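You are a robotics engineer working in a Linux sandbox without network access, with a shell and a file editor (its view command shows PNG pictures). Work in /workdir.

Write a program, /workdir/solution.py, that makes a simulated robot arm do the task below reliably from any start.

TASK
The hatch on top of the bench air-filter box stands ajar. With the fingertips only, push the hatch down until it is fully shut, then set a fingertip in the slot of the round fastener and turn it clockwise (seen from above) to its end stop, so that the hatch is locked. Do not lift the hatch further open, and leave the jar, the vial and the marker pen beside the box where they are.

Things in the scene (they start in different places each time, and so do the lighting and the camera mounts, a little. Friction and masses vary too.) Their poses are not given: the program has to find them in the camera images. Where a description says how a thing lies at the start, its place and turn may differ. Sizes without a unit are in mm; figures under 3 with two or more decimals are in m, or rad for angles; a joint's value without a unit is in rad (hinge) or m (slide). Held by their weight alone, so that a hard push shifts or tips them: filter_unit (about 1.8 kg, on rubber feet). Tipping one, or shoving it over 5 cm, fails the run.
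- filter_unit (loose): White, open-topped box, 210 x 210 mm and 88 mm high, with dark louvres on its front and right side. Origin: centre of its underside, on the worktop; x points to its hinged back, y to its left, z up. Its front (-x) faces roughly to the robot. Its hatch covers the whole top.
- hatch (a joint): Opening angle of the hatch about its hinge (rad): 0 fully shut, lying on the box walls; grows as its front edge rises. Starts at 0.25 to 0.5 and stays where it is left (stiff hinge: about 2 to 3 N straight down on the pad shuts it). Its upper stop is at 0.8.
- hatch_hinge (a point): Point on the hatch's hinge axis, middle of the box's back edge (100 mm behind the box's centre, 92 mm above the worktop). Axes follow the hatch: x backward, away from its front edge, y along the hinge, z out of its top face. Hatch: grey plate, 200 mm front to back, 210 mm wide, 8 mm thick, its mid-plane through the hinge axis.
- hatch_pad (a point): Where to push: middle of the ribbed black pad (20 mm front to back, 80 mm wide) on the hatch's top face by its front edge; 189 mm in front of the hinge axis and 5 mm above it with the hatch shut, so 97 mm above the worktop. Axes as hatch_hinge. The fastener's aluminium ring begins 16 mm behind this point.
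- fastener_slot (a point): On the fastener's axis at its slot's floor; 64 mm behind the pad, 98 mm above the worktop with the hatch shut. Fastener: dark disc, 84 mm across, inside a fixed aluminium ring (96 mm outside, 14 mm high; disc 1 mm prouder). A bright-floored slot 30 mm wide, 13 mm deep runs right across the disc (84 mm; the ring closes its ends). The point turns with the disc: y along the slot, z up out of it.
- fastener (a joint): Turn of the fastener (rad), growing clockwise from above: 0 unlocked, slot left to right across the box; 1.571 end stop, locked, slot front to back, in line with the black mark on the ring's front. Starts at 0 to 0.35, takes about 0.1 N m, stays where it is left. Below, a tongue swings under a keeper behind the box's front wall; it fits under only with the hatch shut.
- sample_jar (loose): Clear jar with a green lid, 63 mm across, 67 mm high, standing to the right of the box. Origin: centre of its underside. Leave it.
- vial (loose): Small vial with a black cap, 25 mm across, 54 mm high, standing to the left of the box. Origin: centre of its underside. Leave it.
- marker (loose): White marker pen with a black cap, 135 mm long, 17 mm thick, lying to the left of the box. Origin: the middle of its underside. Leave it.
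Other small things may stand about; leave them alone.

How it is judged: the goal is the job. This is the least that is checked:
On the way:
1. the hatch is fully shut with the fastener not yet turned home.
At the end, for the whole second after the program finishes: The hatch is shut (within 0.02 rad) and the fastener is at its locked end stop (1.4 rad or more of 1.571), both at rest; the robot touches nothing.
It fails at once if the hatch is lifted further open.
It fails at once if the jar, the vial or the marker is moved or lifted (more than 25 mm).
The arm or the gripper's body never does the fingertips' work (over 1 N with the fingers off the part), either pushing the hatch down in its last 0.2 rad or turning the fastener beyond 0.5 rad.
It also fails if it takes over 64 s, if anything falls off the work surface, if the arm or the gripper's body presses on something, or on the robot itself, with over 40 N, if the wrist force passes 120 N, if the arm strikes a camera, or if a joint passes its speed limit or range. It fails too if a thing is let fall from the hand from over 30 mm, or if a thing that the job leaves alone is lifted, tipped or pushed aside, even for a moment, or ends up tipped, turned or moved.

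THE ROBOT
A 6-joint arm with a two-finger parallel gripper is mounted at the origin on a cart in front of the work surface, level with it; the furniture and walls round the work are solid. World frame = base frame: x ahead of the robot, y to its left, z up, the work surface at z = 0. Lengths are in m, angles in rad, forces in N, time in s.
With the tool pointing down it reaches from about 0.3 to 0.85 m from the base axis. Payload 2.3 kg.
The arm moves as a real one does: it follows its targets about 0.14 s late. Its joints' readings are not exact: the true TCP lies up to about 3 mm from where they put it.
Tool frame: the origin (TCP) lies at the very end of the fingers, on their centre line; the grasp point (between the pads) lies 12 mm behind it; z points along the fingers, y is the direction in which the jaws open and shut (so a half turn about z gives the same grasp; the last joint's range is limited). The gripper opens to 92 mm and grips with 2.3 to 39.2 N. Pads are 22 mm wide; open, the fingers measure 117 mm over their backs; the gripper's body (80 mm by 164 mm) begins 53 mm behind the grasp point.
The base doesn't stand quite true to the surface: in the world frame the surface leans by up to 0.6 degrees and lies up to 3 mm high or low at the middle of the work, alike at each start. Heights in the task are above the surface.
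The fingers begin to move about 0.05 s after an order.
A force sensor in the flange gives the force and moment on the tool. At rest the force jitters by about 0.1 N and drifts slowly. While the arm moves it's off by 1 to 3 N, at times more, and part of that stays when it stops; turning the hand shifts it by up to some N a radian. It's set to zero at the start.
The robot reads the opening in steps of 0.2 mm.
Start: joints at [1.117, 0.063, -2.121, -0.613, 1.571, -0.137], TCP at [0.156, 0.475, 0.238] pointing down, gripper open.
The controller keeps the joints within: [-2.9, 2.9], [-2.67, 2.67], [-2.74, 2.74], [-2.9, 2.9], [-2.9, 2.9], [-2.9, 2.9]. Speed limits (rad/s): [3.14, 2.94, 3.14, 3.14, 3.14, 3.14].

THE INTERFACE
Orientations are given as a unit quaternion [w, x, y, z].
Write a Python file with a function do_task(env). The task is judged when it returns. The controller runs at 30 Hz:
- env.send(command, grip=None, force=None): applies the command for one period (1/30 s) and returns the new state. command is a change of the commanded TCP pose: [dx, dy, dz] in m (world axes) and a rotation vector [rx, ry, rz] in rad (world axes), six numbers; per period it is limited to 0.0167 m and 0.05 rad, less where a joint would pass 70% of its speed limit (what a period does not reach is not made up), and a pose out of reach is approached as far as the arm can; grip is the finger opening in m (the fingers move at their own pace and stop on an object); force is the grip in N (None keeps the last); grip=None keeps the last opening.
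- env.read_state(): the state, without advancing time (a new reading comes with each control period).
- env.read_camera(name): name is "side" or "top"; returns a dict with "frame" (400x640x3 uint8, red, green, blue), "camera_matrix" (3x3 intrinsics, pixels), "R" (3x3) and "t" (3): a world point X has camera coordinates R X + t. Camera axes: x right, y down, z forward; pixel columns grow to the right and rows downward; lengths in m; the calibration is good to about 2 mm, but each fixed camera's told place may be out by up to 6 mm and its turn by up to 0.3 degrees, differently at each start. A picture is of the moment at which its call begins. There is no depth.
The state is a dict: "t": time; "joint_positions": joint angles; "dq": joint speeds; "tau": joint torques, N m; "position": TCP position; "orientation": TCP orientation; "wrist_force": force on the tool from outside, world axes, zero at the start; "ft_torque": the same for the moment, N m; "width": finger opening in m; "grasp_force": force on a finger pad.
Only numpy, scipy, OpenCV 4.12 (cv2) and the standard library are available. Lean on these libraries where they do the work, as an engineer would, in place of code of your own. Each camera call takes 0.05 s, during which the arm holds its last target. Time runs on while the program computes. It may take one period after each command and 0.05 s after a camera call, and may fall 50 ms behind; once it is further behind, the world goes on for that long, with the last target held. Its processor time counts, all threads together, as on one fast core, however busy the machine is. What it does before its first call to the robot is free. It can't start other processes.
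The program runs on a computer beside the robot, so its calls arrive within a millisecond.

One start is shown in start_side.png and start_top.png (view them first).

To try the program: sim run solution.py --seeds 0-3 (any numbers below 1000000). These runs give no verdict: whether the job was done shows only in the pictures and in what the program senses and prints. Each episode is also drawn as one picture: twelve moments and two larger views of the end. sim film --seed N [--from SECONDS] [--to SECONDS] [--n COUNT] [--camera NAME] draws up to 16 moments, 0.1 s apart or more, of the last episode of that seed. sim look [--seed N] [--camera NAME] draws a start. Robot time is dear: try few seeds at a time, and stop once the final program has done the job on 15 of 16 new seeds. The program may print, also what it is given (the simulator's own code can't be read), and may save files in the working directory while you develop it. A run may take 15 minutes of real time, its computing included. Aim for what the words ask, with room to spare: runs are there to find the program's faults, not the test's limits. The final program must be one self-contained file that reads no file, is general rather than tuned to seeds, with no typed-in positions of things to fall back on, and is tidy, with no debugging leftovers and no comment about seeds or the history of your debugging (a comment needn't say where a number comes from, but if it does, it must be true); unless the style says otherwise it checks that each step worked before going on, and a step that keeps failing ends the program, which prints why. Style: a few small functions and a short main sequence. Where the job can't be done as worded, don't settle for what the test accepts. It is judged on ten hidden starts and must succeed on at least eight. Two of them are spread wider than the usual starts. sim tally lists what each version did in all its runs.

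View /workdir/start_side.png

View /workdir/start_top.png

```bash
cd /workdir; ls -la; sim --help; sim run --help; sim look --help; sim film --help; python3 -c "import cv2,scipy,numpy;print(cv2.__version__,scipy.__version__,numpy.__version__)"; nproc
```

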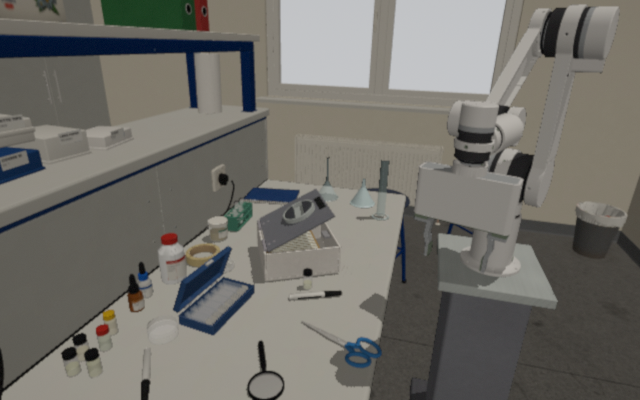

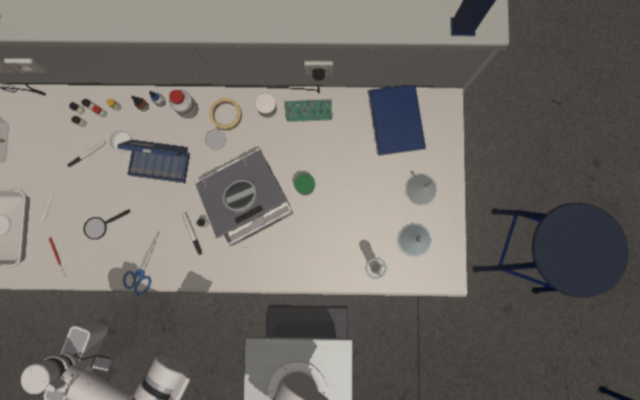

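```text
total 560
drwxr-xr-x  3 agent agent   4096 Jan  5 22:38 .
drwxr-xr-x 23 root  root    4096 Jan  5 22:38 ..
drwxr-xr-x  2 agent agent   4096 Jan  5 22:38 pics
-rw-r--r--  1 agent agent 289743 Jan  1  1970 start_side.png
-rw-r--r--  1 agent agent 270302 Jan  1  1970 start_top.png
usage: sim [-h] {run,look,film,tally} ...

positional arguments:
  {run,look,film,tally}

options:
  -h, --help            show this help message and exit
usage: sim run [-h] [--seeds SEEDS] [--film] program

positional arguments:
  program

options:
  -h, --help     show this help message and exit
  --seeds SEEDS
  --film
usage: sim look [-h] [--seed SEED] [--camera CAMERA]

options:
  -h, --help       show this help message and exit
  --seed SEED
  --camera CAMERA
usage: sim film [-h] [--seed SEED] [--from START] [--to STOP] [--n N]
                [--camera CAMERA]

options:
  -h, --help       show this help message and exit
  --seed SEED
  --from START
  --to STOP
  --n N
  --camera CAMERA
4.12.0 1.16.1 2.3.5
4
```

```bash
cd /workdir; mkdir -p data; cat > grab.py <<'E'
import numpy as np, time, pickle, hashlib
def do_task(env):
    s=env.read_state()
    c={n:env.read_camera(n) for n in ("top","side")}
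    c['top2']=env.read_camera('top')
    h=hashlib.md5(c['top']['t'].tobytes() if hasattr(c['top']['t'],'tobytes') else str(c['top']['t']).encode()).hexdigest()[:6]
    pickle.dump((s,c),open(f'data/{h}.pkl','wb'))
    print(h,s)
    for n in ('top','side'): print(n,{k:np.round(v,3).tolist() for k,v in c[n].items() if k!='frame'})
E
sim run grab.py --seeds 0-7; ls data pics; sim tally
```

```text
seed 0: ran (1.45 s)
  peaks (forces smoothed over 0.04 s; joint_speed as a share of its limit): {'wrist_N': 0.02, 'joint_speed': 0.0}
  printed:
    7ff599 {'t': 0.0, 'joint_positions': array([ 1.11699278,  0.06391757, -2.12153691, -0.61256506,  1.57079782,
           -0.1370038 ]), 'dq': array([ 4.73947715e-04, -2.65170481e-04, -6.12484554e-04, -3.65262203e-05,
           -7.07604870e-04, -2.14789896e-04]), 'tau': array([ 1.64565800e-01, -1.55447956e+01,  1.37284846e+01, -3.71481326e+00,
            2.81976075e-04,  8.97576378e-03]), 'position': array([0.15552262, 0.47465318, 0.23766797]), 'orientation': array([ 4.91866870e-04,  8.09791866e-01,  5.86716318e-01, -9.23757760e-04]), 'wrist_force': array([0., 0., 0.]), 'ft_torque': array([-2.87995252e-05, -4.05218520e-04,  2.45120897e-04]), 'grasp_force': 0.0, 'width': 0.09174}
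    top {'camera_matrix': [[477.091, 0.0, 317.627], [0.0, 477.091, 200.206], [0.0, 0.0, 1.0]], 'R': [[0.003, -1.0, 0.007], [-0.993, -0.003, -0.114], [0.114, -0.007, -0.993]], 't': [-0.055, 0.556, 1.378]}
    side {'camera_matrix': [[395.133, 0.0, 321.19], [0.0, 395.133, 196.044], [0.0, 0.0, 1.0]], 'R': [[-0.969, -0.245, -0.02], [-0.062, 0.323, -0.944], [0.238, -0.914, -0.328]], 't': [0.493, 0.177, 1.177]}
seed 1: ran (1.45 s)
  peaks (forces smoothed over 0.04 s; joint_speed as a share of its limit): {'wrist_N': 0.02, 'joint_speed': 0.0}
  printed:
    60c234 {'t': 0.0, 'joint_positions': array([ 1.1169945 ,  0.06391915, -2.12153931, -0.61256677,  1.57079831,
           -0.13699925]), 'dq': array([-0.00025954,  0.00025188, -0.00045605,  0.00036077,  0.00133345,
            0.0007107 ]), 'tau': array([  0.16933886, -15.57365824,  13.73937837,  -3.71154453,
             0.02460441,   0.02066845]), 'position': array([0.15552142, 0.47465291, 0.23766642]), 'orientation': array([ 4.92187944e-04,  8.09792696e-01,  5.86715172e-01, -9.24869017e-04]), 'wrist_force': array([0., 0., 0.]), 'ft_torque': array([0.00469671, 0.00313096, 0.00176977]), 'grasp_force': 0.0, 'width': 0.09174}
    top {'camera_matrix': [[477.091, 0.0, 317.627], [0.0, 477.091, 200.206], [0.0, 0.0, 1.0]], 'R': [[-0.019, -1.0, 0.01], [-0.996, 0.018, -0.09], [0.09, -0.012, -0.996]], 't': [-0.061, 0.523, 1.387]}
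    side {'camera_matrix': [[395.133, 0.0, 321.19], [0.0, 395.133, 196.044], [0.0, 0.0, 1.0]], 'R': [[-0.973, -0.228, -0.014], [-0.066, 0.342, -0.937], [0.219, -0.912, -0.348]], 't': [0.491, 0.174, 1.198]}
seed 2: ran (1.45 s)
  peaks (forces smoothed over 0.04 s; joint_speed as a share of its limit): {'wrist_N': 0.02, 'joint_speed': 0.0}
  printed:
    748709 {'t': 0.0, 'joint_positions': array([ 1.11699681,  0.06391921, -2.1215382 , -0.61256522,  1.57079644,
           -0.13699787]), 'dq': array([-0.00039181, -0.00041035,  0.00112421,  0.00078761,  0.0008195 ,
           -0.00099471]), 'tau': array([ 1.64644871e-01, -1.55930600e+01,  1.37276244e+01, -3.71525205e+00,
            2.27917407e-03, -1.56833598e-02]), 'position': array([0.15552074, 0.47465318, 0.23766658]), 'orientation': array([ 4.93134009e-04,  8.09792420e-01,  5.86715551e-01, -9.24650222e-04]), 'wrist_force': array([0., 0., 0.]), 'ft_torque': array([-7.20998743e-05,  6.82329797e-04,  5.14540432e-04]), 'grasp_force': 0.0, 'width': 0.09174}
    top {'camera_matrix': [[477.091, 0.0, 317.627], [0.0, 477.091, 200.206], [0.0, 0.0, 1.0]], 'R': [[-0.029, -1.0, -0.001], [-0.993, 0.029, -0.111], [0.111, -0.002, -0.994]], 't': [-0.049, 0.542, 1.406]}
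    side {'camera_matrix': [[395.133, 0.0, 321.19], [0.0, 395.133, 196.044], [0.0, 0.0, 1.0]], 'R': [[-0.969, -0.246, -0.031], [-0.056, 0.337, -0.94], [0.242, -0.909, -0.34]], 't': [0.523, 0.175, 1.177]}
seed 3: ran (1.45 s)
  peaks (forces smoothed over 0.04 s; joint_speed as a share of its limit): {'wrist_N': 0.02, 'joint_speed': 0.0}
  printed:
    5c2d12 {'t': 0.0, 'joint_positions': array([ 1.11699514,  0.0639189 , -2.12153992, -0.61256542,  1.57080062,
           -0.13700015]), 'dq': array([-5.66483097e-04,  5.94865425e-04,  5.65782741e-04,  9.98751530e-04,
           -3.27302970e-05, -7.45626955e-04]), 'tau': array([ 1.46222816e-01, -1.56256570e+01,  1.37226658e+01, -3.69055843e+00,
            1.26656925e-02, -2.98488322e-03]), 'position': array([0.15552042, 0.47465275, 0.23766597]), 'orientation': array([ 4.91570571e-04,  8.09792240e-01,  5.86715799e-01, -9.26171592e-04]), 'wrist_force': array([0., 0., 0.]), 'ft_torque': array([-0.00369746,  0.00057912,  0.00281867]), 'grasp_force': 0.0, 'width': 0.09174}
    top {'camera_matrix': [[477.091, 0.0, 317.627], [0.0, 477.091, 200.206], [0.0, 0.0, 1.0]], 'R': [[-0.012, -1.0, 0.002], [-0.995, 0.012, -0.097], [0.097, -0.003, -0.995]], 't': [-0.059, 0.537, 1.407]}
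    side {'camera_matrix': [[395.133, 0.0, 321.19], [0.0, 395.133, 196.044], [0.0, 0.0, 1.0]], 'R': [[-0.962, -0.272, 0.02], [-0.112, 0.327, -0.938], [0.249, -0.905, -0.345]], 't': [0.499, 0.194, 1.176]}
seed 4: ran (1.45 s)
  peaks (forces smoothed over 0.04 s; joint_speed as a share of its limit): {'wrist_N': 0.02, 'joint_speed': 0.0}
  printed:
    927c48 {'t': 0.0, 'joint_positions': array([ 1.1169949 ,  0.06391922, -2.12153869, -0.61256404,  1.57079867,
           -0.13700027]), 'dq': array([-1.72377204e-04,  3.16075505e-04,  1.48009880e-04, -6.85345028e-05,
           -3.12748270e-04,  3.75160687e-05]), 'tau': array([ 1.60806320e-01, -1.56101378e+01,  1.37225672e+01, -3.70652352e+00,
           -1.74050912e-02, -1.18730912e-02]), 'position': array([0.155521  , 0.47465269, 0.2376661 ]), 'orientation': array([ 4.92544103e-04,  8.09792276e-01,  5.86715749e-01, -9.25918673e-04]), 'wrist_force': array([0., 0., 0.]), 'ft_torque': array([ 0.0006559 , -0.00122675,  0.0057406 ]), 'grasp_force': 0.0, 'width': 0.09174}
    top {'camera_matrix': [[477.091, 0.0, 317.627], [0.0, 477.091, 200.206], [0.0, 0.0, 1.0]], 'R': [[-0.033, -0.999, 0.01], [-0.993, 0.031, -0.117], [0.116, -0.014, -0.993]], 't': [-0.058, 0.562, 1.368]}
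    side {'camera_matrix': [[395.133, 0.0, 321.19], [0.0, 395.133, 196.044], [0.0, 0.0, 1.0]], 'R': [[-0.964, -0.266, 0.019], [-0.106, 0.317, -0.943], [0.245, -0.91, -0.334]], 't': [0.502, 0.213, 1.186]}
seed 5: ran (1.45 s)
  peaks (forces smoothed over 0.04 s; joint_speed as a share of its limit): {'wrist_N': 0.02, 'joint_speed': 0.0}
  printed:
    5e5f6d {'t': 0.0, 'joint_positions': array([ 1.11699527,  0.0639174 , -2.12153914, -0.61256804,  1.57079899,
           -0.13700243]), 'dq': array([ 2.31764395e-04,  1.18432260e-03, -6.74037391e-05, -5.41772846e-04,
            5.03707779e-04, -2.31466884e-04]), 'tau': array([ 1.62983475e-01, -1.56504785e+01,  1.37005212e+01, -3.69637869e+00,
           -2.33125962e-02,  1.04188080e-02]), 'position': array([0.1555211 , 0.47465347, 0.23766763]), 'orientation': array([ 4.91133281e-04,  8.09791535e-01,  5.86716776e-01, -9.23622808e-04]), 'wrist_force': array([0., 0., 0.]), 'ft_torque': array([-0.0055247 , -0.0019431 , -0.00047133]), 'grasp_force': 0.0, 'width': 0.09174}
    top {'camera_matrix': [[477.091, 0.0, 317.627], [0.0, 477.091, 200.206], [0.0, 0.0, 1.0]], 'R': [[-0.02, -1.0, 0.007], [-0.992, 0.019, -0.122], [0.122, -0.009, -0.992]], 't': [-0.058, 0.548, 1.398]}
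    side {'camera_matrix': [[395.133, 0.0, 321.19], [0.0, 395.133, 196.044], [0.0, 0.0, 1.0]], 'R': [[-0.973, -0.228, -0.028], [-0.054, 0.343, -0.938], [0.223, -0.911, -0.346]], 't': [0.506, 0.16, 1.179]}
seed 6: ran (1.45 s)
  peaks (forces smoothed over 0.04 s; joint_speed as a share of its limit): {'wrist_N': 0.02, 'joint_speed': 0.0}
  printed:
    61b803 {'t': 0.0, 'joint_positions': array([ 1.11699262,  0.06391712, -2.1215392 , -0.61256616,  1.57079587,
           -0.13699816]), 'dq': array([-0.00062985,  0.00097939,  0.00052785, -0.00015228, -0.000163  ,
            0.00011665]), 'tau': array([ 1.53962012e-01, -1.56124609e+01,  1.37261681e+01, -3.68589691e+00,
            2.33440332e-02,  1.00137638e-02]), 'position': array([0.15552279, 0.47465237, 0.23766735]), 'orientation': array([ 4.92906149e-04,  8.09793563e-01,  5.86713975e-01, -9.23620656e-04]), 'wrist_force': array([0., 0., 0.]), 'ft_torque': array([ 0.00068333, -0.00369722,  0.00254937]), 'grasp_force': 0.0, 'width': 0.09174}
    top {'camera_matrix': [[477.091, 0.0, 317.627], [0.0, 477.091, 200.206], [0.0, 0.0, 1.0]], 'R': [[0.024, -1.0, 0.003], [-0.994, -0.024, -0.108], [0.108, -0.001, -0.994]], 't': [-0.088, 0.532, 1.407]}
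    side {'camera_matrix': [[395.133, 0.0, 321.19], [0.0, 395.133, 196.044], [0.0, 0.0, 1.0]], 'R': [[-0.967, -0.255, -0.008], [-0.083, 0.344, -0.935], [0.241, -0.904, -0.354]], 't': [0.499, 0.176, 1.182]}
seed 7: ran (1.45 s)
  peaks (forces smoothed over 0.04 s; joint_speed as a share of its limit): {'wrist_N': 0.02, 'joint_speed': 0.0}
  printed:
    d8675c {'t': 0.0, 'joint_positions': array([ 1.11699325,  0.06391928, -2.12153956, -0.6125687 ,  1.57079868,
           -0.13700187]), 'dq': array([-0.00047941,  0.00010497,  0.00050575,  0.00050044,  0.00105631,
           -0.0008279 ]), 'tau': array([ 1.60234793e-01, -1.55876450e+01,  1.37083279e+01, -3.66490603e+00,
           -1.45861472e-02, -3.04382034e-02]), 'position': array([0.15552208, 0.47465304, 0.23766664]), 'orientation': array([ 4.91659092e-04,  8.09792290e-01,  5.86715732e-01, -9.24277791e-04]), 'wrist_force': array([0., 0., 0.]), 'ft_torque': array([ 0.00435689, -0.00151863, -0.00402274]), 'grasp_force': 0.0, 'width': 0.09174}
    top {'camera_matrix': [[477.091, 0.0, 317.627], [0.0, 477.091, 200.206], [0.0, 0.0, 1.0]], 'R': [[-0.016, -0.999, 0.031], [-0.995, 0.013, -0.097], [0.097, -0.033, -0.995]], 't': [-0.083, 0.533, 1.378]}
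    side {'camera_matrix': [[395.133, 0.0, 321.19], [0.0, 395.133, 196.044], [0.0, 0.0, 1.0]], 'R': [[-0.964, -0.264, 0.014], [-0.099, 0.31, -0.946], [0.246, -0.913, -0.325]], 't': [0.492, 0.201, 1.152]}
8 run
data:
5c2d12.pkl
5e5f6d.pkl
60c234.pkl
61b803.pkl
748709.pkl
7ff599.pkl
927c48.pkl
d8675c.pkl

pics:
version 1, grab.py: 8 runs, on seeds 0-7; peak wrist force 0 N, highest fall 0 mm, largest shift of a thing to be left alone 0 mm
The program as it stands hasn't run.
```

```bash
cd /workdir; i=0; for h in 7ff599 60c234 748709 5c2d12 927c48 5e5f6d 61b803 d8675c; do mv data/$h.pkl data/s$i.pkl; i=$((i+1)); done
cat > crops.py <<'E'
import pickle,cv2,numpy as np
for n in ('top','side'):
    T=[]
    for i in range(8):
        s,c=pickle.load(open(f'data/s{i}.pkl','rb')); k=c[n]
        p=k['camera_matrix']@(k['R']@np.array([.53,.17,.08])+k['t']); u,v=(p[:2]/p[2]).astype(int)
        T.append(cv2.resize(k['frame'][v-80:v+80,u-80:u+80,::-1],None,fx=3,fy=3,interpolation=cv2.INTER_CUBIC))
        if n=='top': print((c['top']['frame'].astype(float)-c['top2']['frame']).std(), -k['R'].T@k['t'])
    cv2.imwrite(f'pics/c_{n}.png',np.vstack([np.hstack(T[:4]),np.hstack(T[4:])]))
E
python3 crops.py
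```

View /workdir/pics/c_top.png

View /workdir/pics/c_side.png

```text
0.8723893155073684 [ 0.39538572 -0.04360253  1.43301984]
0.8881383331192838 [ 0.39519901 -0.05431685  1.42859137]
0.878802248476347 [ 0.38123114 -0.06168791  1.45738482]
0.8866899123421593 [ 0.39652319 -0.06214075  1.45243108]
0.8855100611273029 [ 0.39741727 -0.05612816  1.42521704]
0.89683246834399 [ 0.37158771 -0.05578443  1.45501004]
0.9159746907600056 [ 0.37935961 -0.07450287  1.45607253]
0.9405671438319577 [ 0.39654641 -0.04540878  1.42527616]
```

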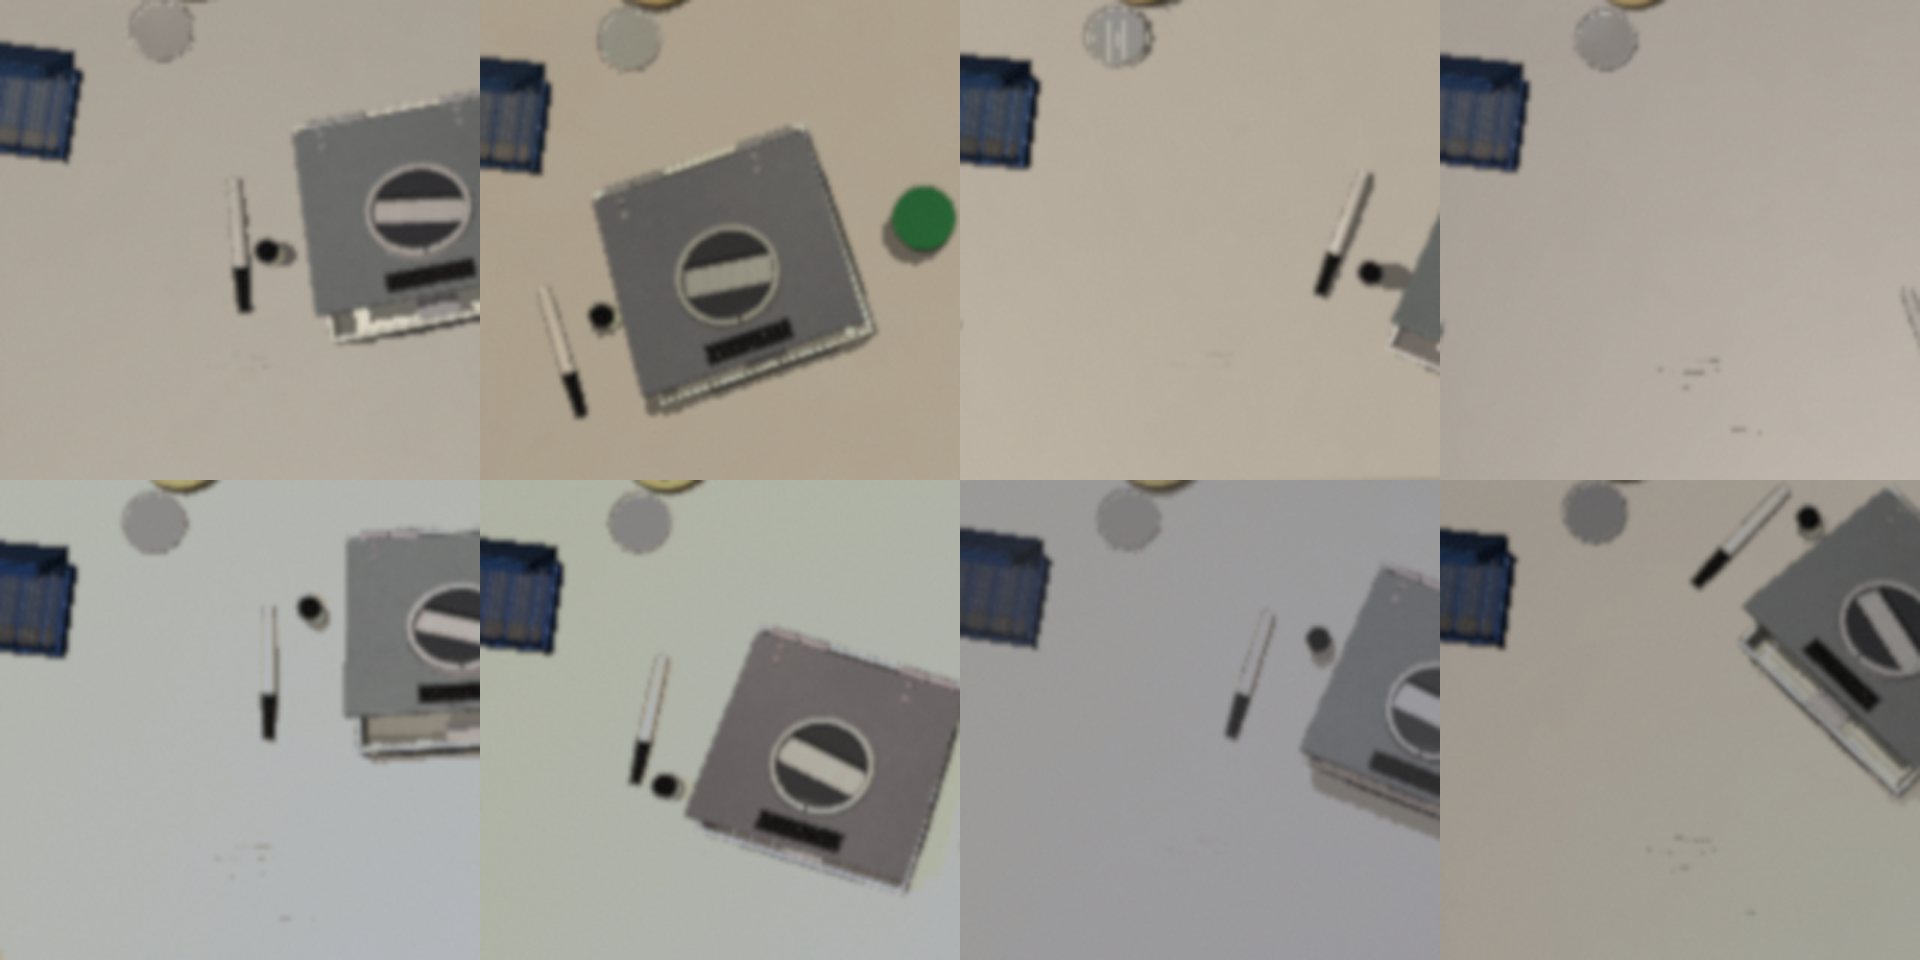

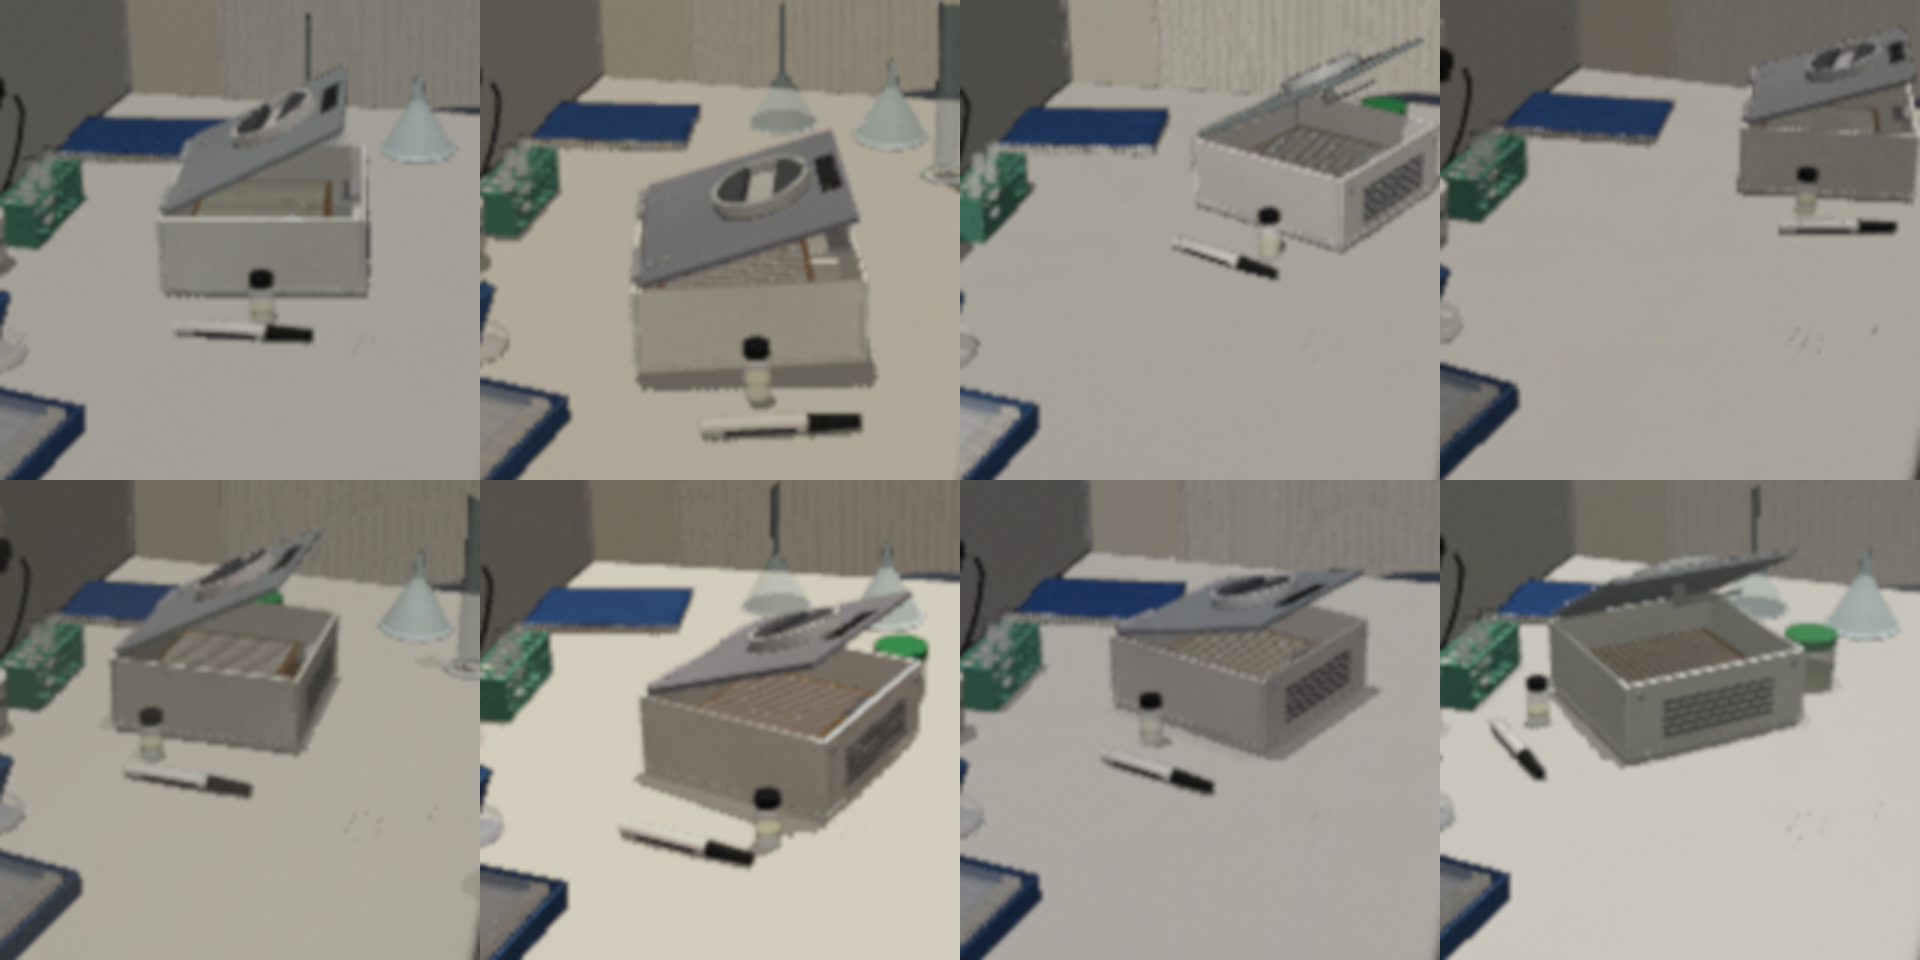

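```bash
cd /workdir; cat > vis.py <<'E'
from collections import namedtuple
import cv2
import numpy as np
from scipy.optimize import least_squares
from scipy.spatial.transform import Rotation as Rot
from scipy.special import expit

HINGE_HEIGHT = 0.092
PLATE_LENGTH, PLATE_WIDTH, PLATE_TOP = 0.200, 0.210, 0.004
PAD = np.array([-0.189, 0.0, 0.005])
PAD_LENGTH, PAD_WIDTH = 0.020, 0.080
SLOT = np.array([-0.125, 0.0, 0.006])
SLOT_WIDTH, DISC_RADIUS, RING_RADIUS, DISC_TOP = 0.030, 0.042, 0.048, 0.019

Box = namedtuple("Box", "x y yaw hatch fastener")

def hatch_frame(box):
    return Rot.from_euler("ZY", [box.yaw, box.hatch]).as_matrix(), np.array([box.x, box.y, HINGE_HEIGHT])

def project(cam, points):
    p = (points @ cam["R"].T + cam["t"]) @ cam["camera_matrix"].T
    return p[..., :2] / p[..., 2:]

def hatch_layers(box, eye, rays, blur):
    axes, origin = hatch_frame(box)
    eye, rays = (eye - origin) @ axes, rays @ axes
    def hit(x, z):
        p = eye + rays * ((z - eye[2]) / rays[:, 2:])
        return p[:, 0] - x, p[:, 1]
    def within(d, limit):
        return expit((limit - np.abs(d)) / blur)
    def across_slot(x, y):
        return x * np.cos(box.fastener) - y * np.sin(box.fastener)
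    x, y = hit(-PLATE_LENGTH / 2, PLATE_TOP)
    plate = within(x, PLATE_LENGTH / 2) * within(y, PLATE_WIDTH / 2)
    x, y = hit(PAD[0], PAD[2])
    pad = within(x, PAD_LENGTH / 2) * within(y, PAD_WIDTH / 2)
    top, floor = hit(SLOT[0], DISC_TOP), hit(SLOT[0], SLOT[2])
    ring = within(np.hypot(*top), RING_RADIUS)
    disc = within(np.hypot(*top), DISC_RADIUS)
    slot = disc * within(np.maximum(abs(across_slot(*top)), abs(across_slot(*floor))), SLOT_WIDTH / 2)
    return np.column_stack([1 - plate, plate - pad - ring, pad, ring - disc, disc - slot, slot])

def rough_box(cam, grey):
    eye = -cam["R"].T @ cam["t"]
    cell, height = 0.004, 0.14
    def grid(xs, ys):
        return np.stack(np.broadcast_arrays(xs[:, None], ys[None, :], height), -1)
    bench = grid(np.arange(0.15, 0.95, cell), np.arange(-0.6, 0.6, cell))
    plan = cv2.remap(grey, project(cam, bench).astype(np.float32), None, cv2.INTER_LINEAR)
    span = np.arange(-24, 25) * cell
    patch = grid(span, span).reshape(-1, 3)
    above = np.array([0, 0, eye[2]])
    best = (-1, None)
    for yaw in np.radians(np.arange(-90, 91, 7.5)):
        box = Box(0.11 * np.cos(yaw), 0.11 * np.sin(yaw), yaw, 0.4, 0.17)
        t = hatch_layers(box, above, patch - above, 0.002) @ [1, .55, .1, .9, .25, 1]
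        _, score, _, (c, r) = cv2.minMaxLoc(cv2.matchTemplate(plan, t.reshape(49, 49).astype(np.float32), cv2.TM_CCOEFF_NORMED))
        if score > best[0]:
            x, y, _ = bench[r + 24, c + 24]
            best = score, box._replace(x=box.x + x, y=box.y + y)
    return best

def fit_box(cam, grey, box, blur):
    eye = -cam["R"].T @ cam["t"]
    axes, origin = hatch_frame(box)
    m = 0.008
    corners = np.array([[x, y, PLATE_TOP] for x in (m, -PLATE_LENGTH - m) for y in (PLATE_WIDTH / 2 + m, -PLATE_WIDTH / 2 - m)])
    mask = np.zeros(grey.shape, np.uint8)
    cv2.fillConvexPoly(mask, cv2.convexHull(project(cam, corners @ axes.T + origin).round().astype(np.int32)), 1)
    v, u = np.nonzero(mask)
    rays = np.column_stack([u, v, np.ones_like(u)]) @ np.linalg.inv(cam["camera_matrix"]).T @ cam["R"]
    seen = grey[v, u].astype(float)
    def residual(p):
        A = hatch_layers(Box(*p), eye, rays, blur)
        return A @ np.linalg.lstsq(A.T@A, A.T@seen, rcond=None)[0] - seen
    r = least_squares(residual, box, x_scale=[.001, .001, .01, .02, .03], loss="soft_l1", f_scale=8, max_nfev=15, ftol=1e-4)
    return Box(*r.x), 1 - r.fun.var() / seen.var(), (v, u, r.fun)
E
cat > tv.py <<'E'
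import os; os.environ['OMP_NUM_THREADS']='1';os.environ['OPENBLAS_NUM_THREADS']='1'
from vis import *
import pickle,time
T=[]
for i in range(8):
    s,c=pickle.load(open(f'data/s{i}.pkl','rb')); cam=c['top']
    g=cv2.cvtColor(cam['frame'],cv2.COLOR_RGB2GRAY).astype(np.float32)
    t=time.process_time()
    sc,b=rough_box(cam,g)
    for bl in (.003,.0014): b,q,(v,u,r)=fit_box(cam,g,b,bl)
    print(i,round(sc,2),np.round(b,4),round(q,3),round(time.process_time()-t,2))
    ax,o=hatch_frame(b); cu,cv=project(cam,o+ax@[-.1,0,0]).astype(int)
    m=g.copy(); m[v,u]+=r; d=np.full_like(g,128); d[v,u]+=2*r
    T.append(np.vstack([cv2.resize(x[cv-60:cv+60,cu-60:cu+60],None,fx=2,fy=2,interpolation=cv2.INTER_CUBIC) for x in (g,m,d)]))
    k=c['side']; im=cv2.resize(cv2.cvtColor(k['frame'],cv2.COLOR_RGB2GRAY),None,fx=2,fy=2,interpolation=cv2.INTER_CUBIC)
    P=project(k,np.array([[0,.105,.004],[0,-.105,.004],[-.2,-.105,.004],[-.2,.105,.004]])@ax.T+o)*2+.5
    for p in P: cv2.circle(im,tuple(p.round().astype(int)),2,255,-1)
    cu,cv=P.mean(0).astype(int); T[-1]=np.vstack([T[-1],im[cv-100:cv+140,cu-120:cu+120]])
cv2.imwrite('pics/fit.png',np.hstack(T).clip(0,255).astype(np.uint8))
E
python3 tv.py
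cat > peek.py <<'E'
import numpy as np, pickle
from scipy.spatial.transform import Rotation as Rot
def do_task(env):
    s=env.read_state(); p=s['position'].copy(); R=Rot.from_quat(s['orientation'],scalar_first=True)
    out=[];log=[]
    def go(p1,R1,T,grip):
        nonlocal p,R
        n=int(T*30); d=np.r_[np.array(p1)-p,(R1*R.inv()).as_rotvec()]
        u=np.linspace(0,1,n+1); w=np.diff(u**3*(10-15*u+6*u*u))
        for k in list(w)+[0]*15: log.append(env.send(d*k,grip))
        p=np.array(p1);R=R1
        out.append((env.read_state(),env.read_camera('side'),env.read_camera('top')))
        print(p,log[-1]['position'].round(4),log[-1]['joint_positions'].round(2),log[-1]['wrist_force'].round(2),log[-1]['width'])
    D=lambda a:Rot.from_euler('ZX',[a,np.pi])
    go([.2,.72,.36],D(np.pi/2),2.5,.04)
    go([.2,.72,.36],D(np.pi/2),.5,0)
    go([.2,.72,.36],D(0),2.5,0)
    go([.35,.4,.28],D(0),2.5,0)
    go([.5,.0,.28],D(0),2.5,0)
    go([.5,.0,.28],D(0),1,0.09)
    pickle.dump((out,log),open('data/peek.pkl','wb'))
E
sim run peek.py --seeds 0
python3 - <<'E'
import pickle,cv2,numpy as np
from vis import project
out,log=pickle.load(open('data/peek.pkl','rb'))
T=[]
for s,k,_ in out[:3]:
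    u,v=project(k,s['position']).astype(int); print(u,v,(k['R']@s['position']+k['t'])[2]/395)
    f=cv2.copyMakeBorder(k['frame'],100,100,100,100,0);u+=100;v+=100
    T.append(cv2.resize(f[v-90:v+30,u-60:u+60,::-1],None,fx=5,fy=5,interpolation=cv2.INTER_CUBIC))
B=np.hstack([out[3][2]['frame'],out[4][2]['frame'],out[5][1]['frame']])[:,:,::-1]
cv2.imwrite('pics/fing.png',np.vstack([np.hstack(T),cv2.resize(B,(1800,375))]))
E
```

View /workdir/pics/fit.png

View /workdir/pics/fing.png

```text
0 0.7 [0.6528 0.0196 0.1914 0.4821 0.1962] 0.701 0.13
1 0.82 [0.6027 0.189  0.3041 0.2996 0.1387] 0.778 0.11
2 0.79 [ 0.562  -0.1832 -0.4293  0.5139  0.2377] 0.75 0.15
3 0.89 [ 0.5719 -0.228   0.2133  0.3431  0.2354] 0.814 0.14
4 0.6 [ 0.7037 -0.037   0.0241  0.495   0.3315] 0.831 0.13
5 0.9 [ 0.5848  0.0315 -0.3213  0.3717  0.1732] 0.819 0.14
6 0.75 [ 0.6497 -0.0995 -0.3546  0.2582  0.0694] 0.819 0.16
7 0.81 [ 0.6737 -0.0983 -0.7774  0.5108  0.2885] 0.764 0.11
seed 0: ran (16.4 s)
  peaks (forces smoothed over 0.04 s; joint_speed as a share of its limit): {'wrist_N': 0.3, 'joint_speed': 0.37}
  printed:
    [0.2  0.72 0.36] [0.2002 0.7204 0.3611] [ 1.21  0.62 -0.93  0.02  1.57 -0.36] [-1.9  -0.72 -0.5 ] 0.04004
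    [0.2  0.72 0.36] [0.2002 0.7204 0.3608] [ 1.21  0.62 -0.93  0.02  1.57 -0.36] [-2.   -0.43 -0.55] 0.00044
    [0.2  0.72 0.36] [0.2001 0.7205 0.3607] [ 1.21  0.62 -0.92  0.02  1.57  1.21] [ 4.81 -4.93 -0.64] 0.00044
    [0.35 0.4  0.28] [0.3502 0.4005 0.2808] [ 0.72  0.08 -1.95 -0.46  1.57  0.72] [ 5.12 -5.47  0.58] 0.00044
    [0.5  0.   0.28] [0.5002 0.0006 0.2808] [-0.14 -0.   -2.04 -0.46  1.57 -0.14] [ 4.57 -5.37  0.01] 0.00044
    [0.5  0.   0.28] [5.002e-01 5.000e-04 2.808e-01] [-0.14 -0.   -2.04 -0.46  1.57 -0.14] [ 4.52 -5.36 -0.15] 0.08998
seed 0 drawn, picture: /workdir/pics/film_9_0.png
1 run
423 245 0.0011321046750923211
423 245 0.0011321195004343981
423 246 0.0011320027403758212
```

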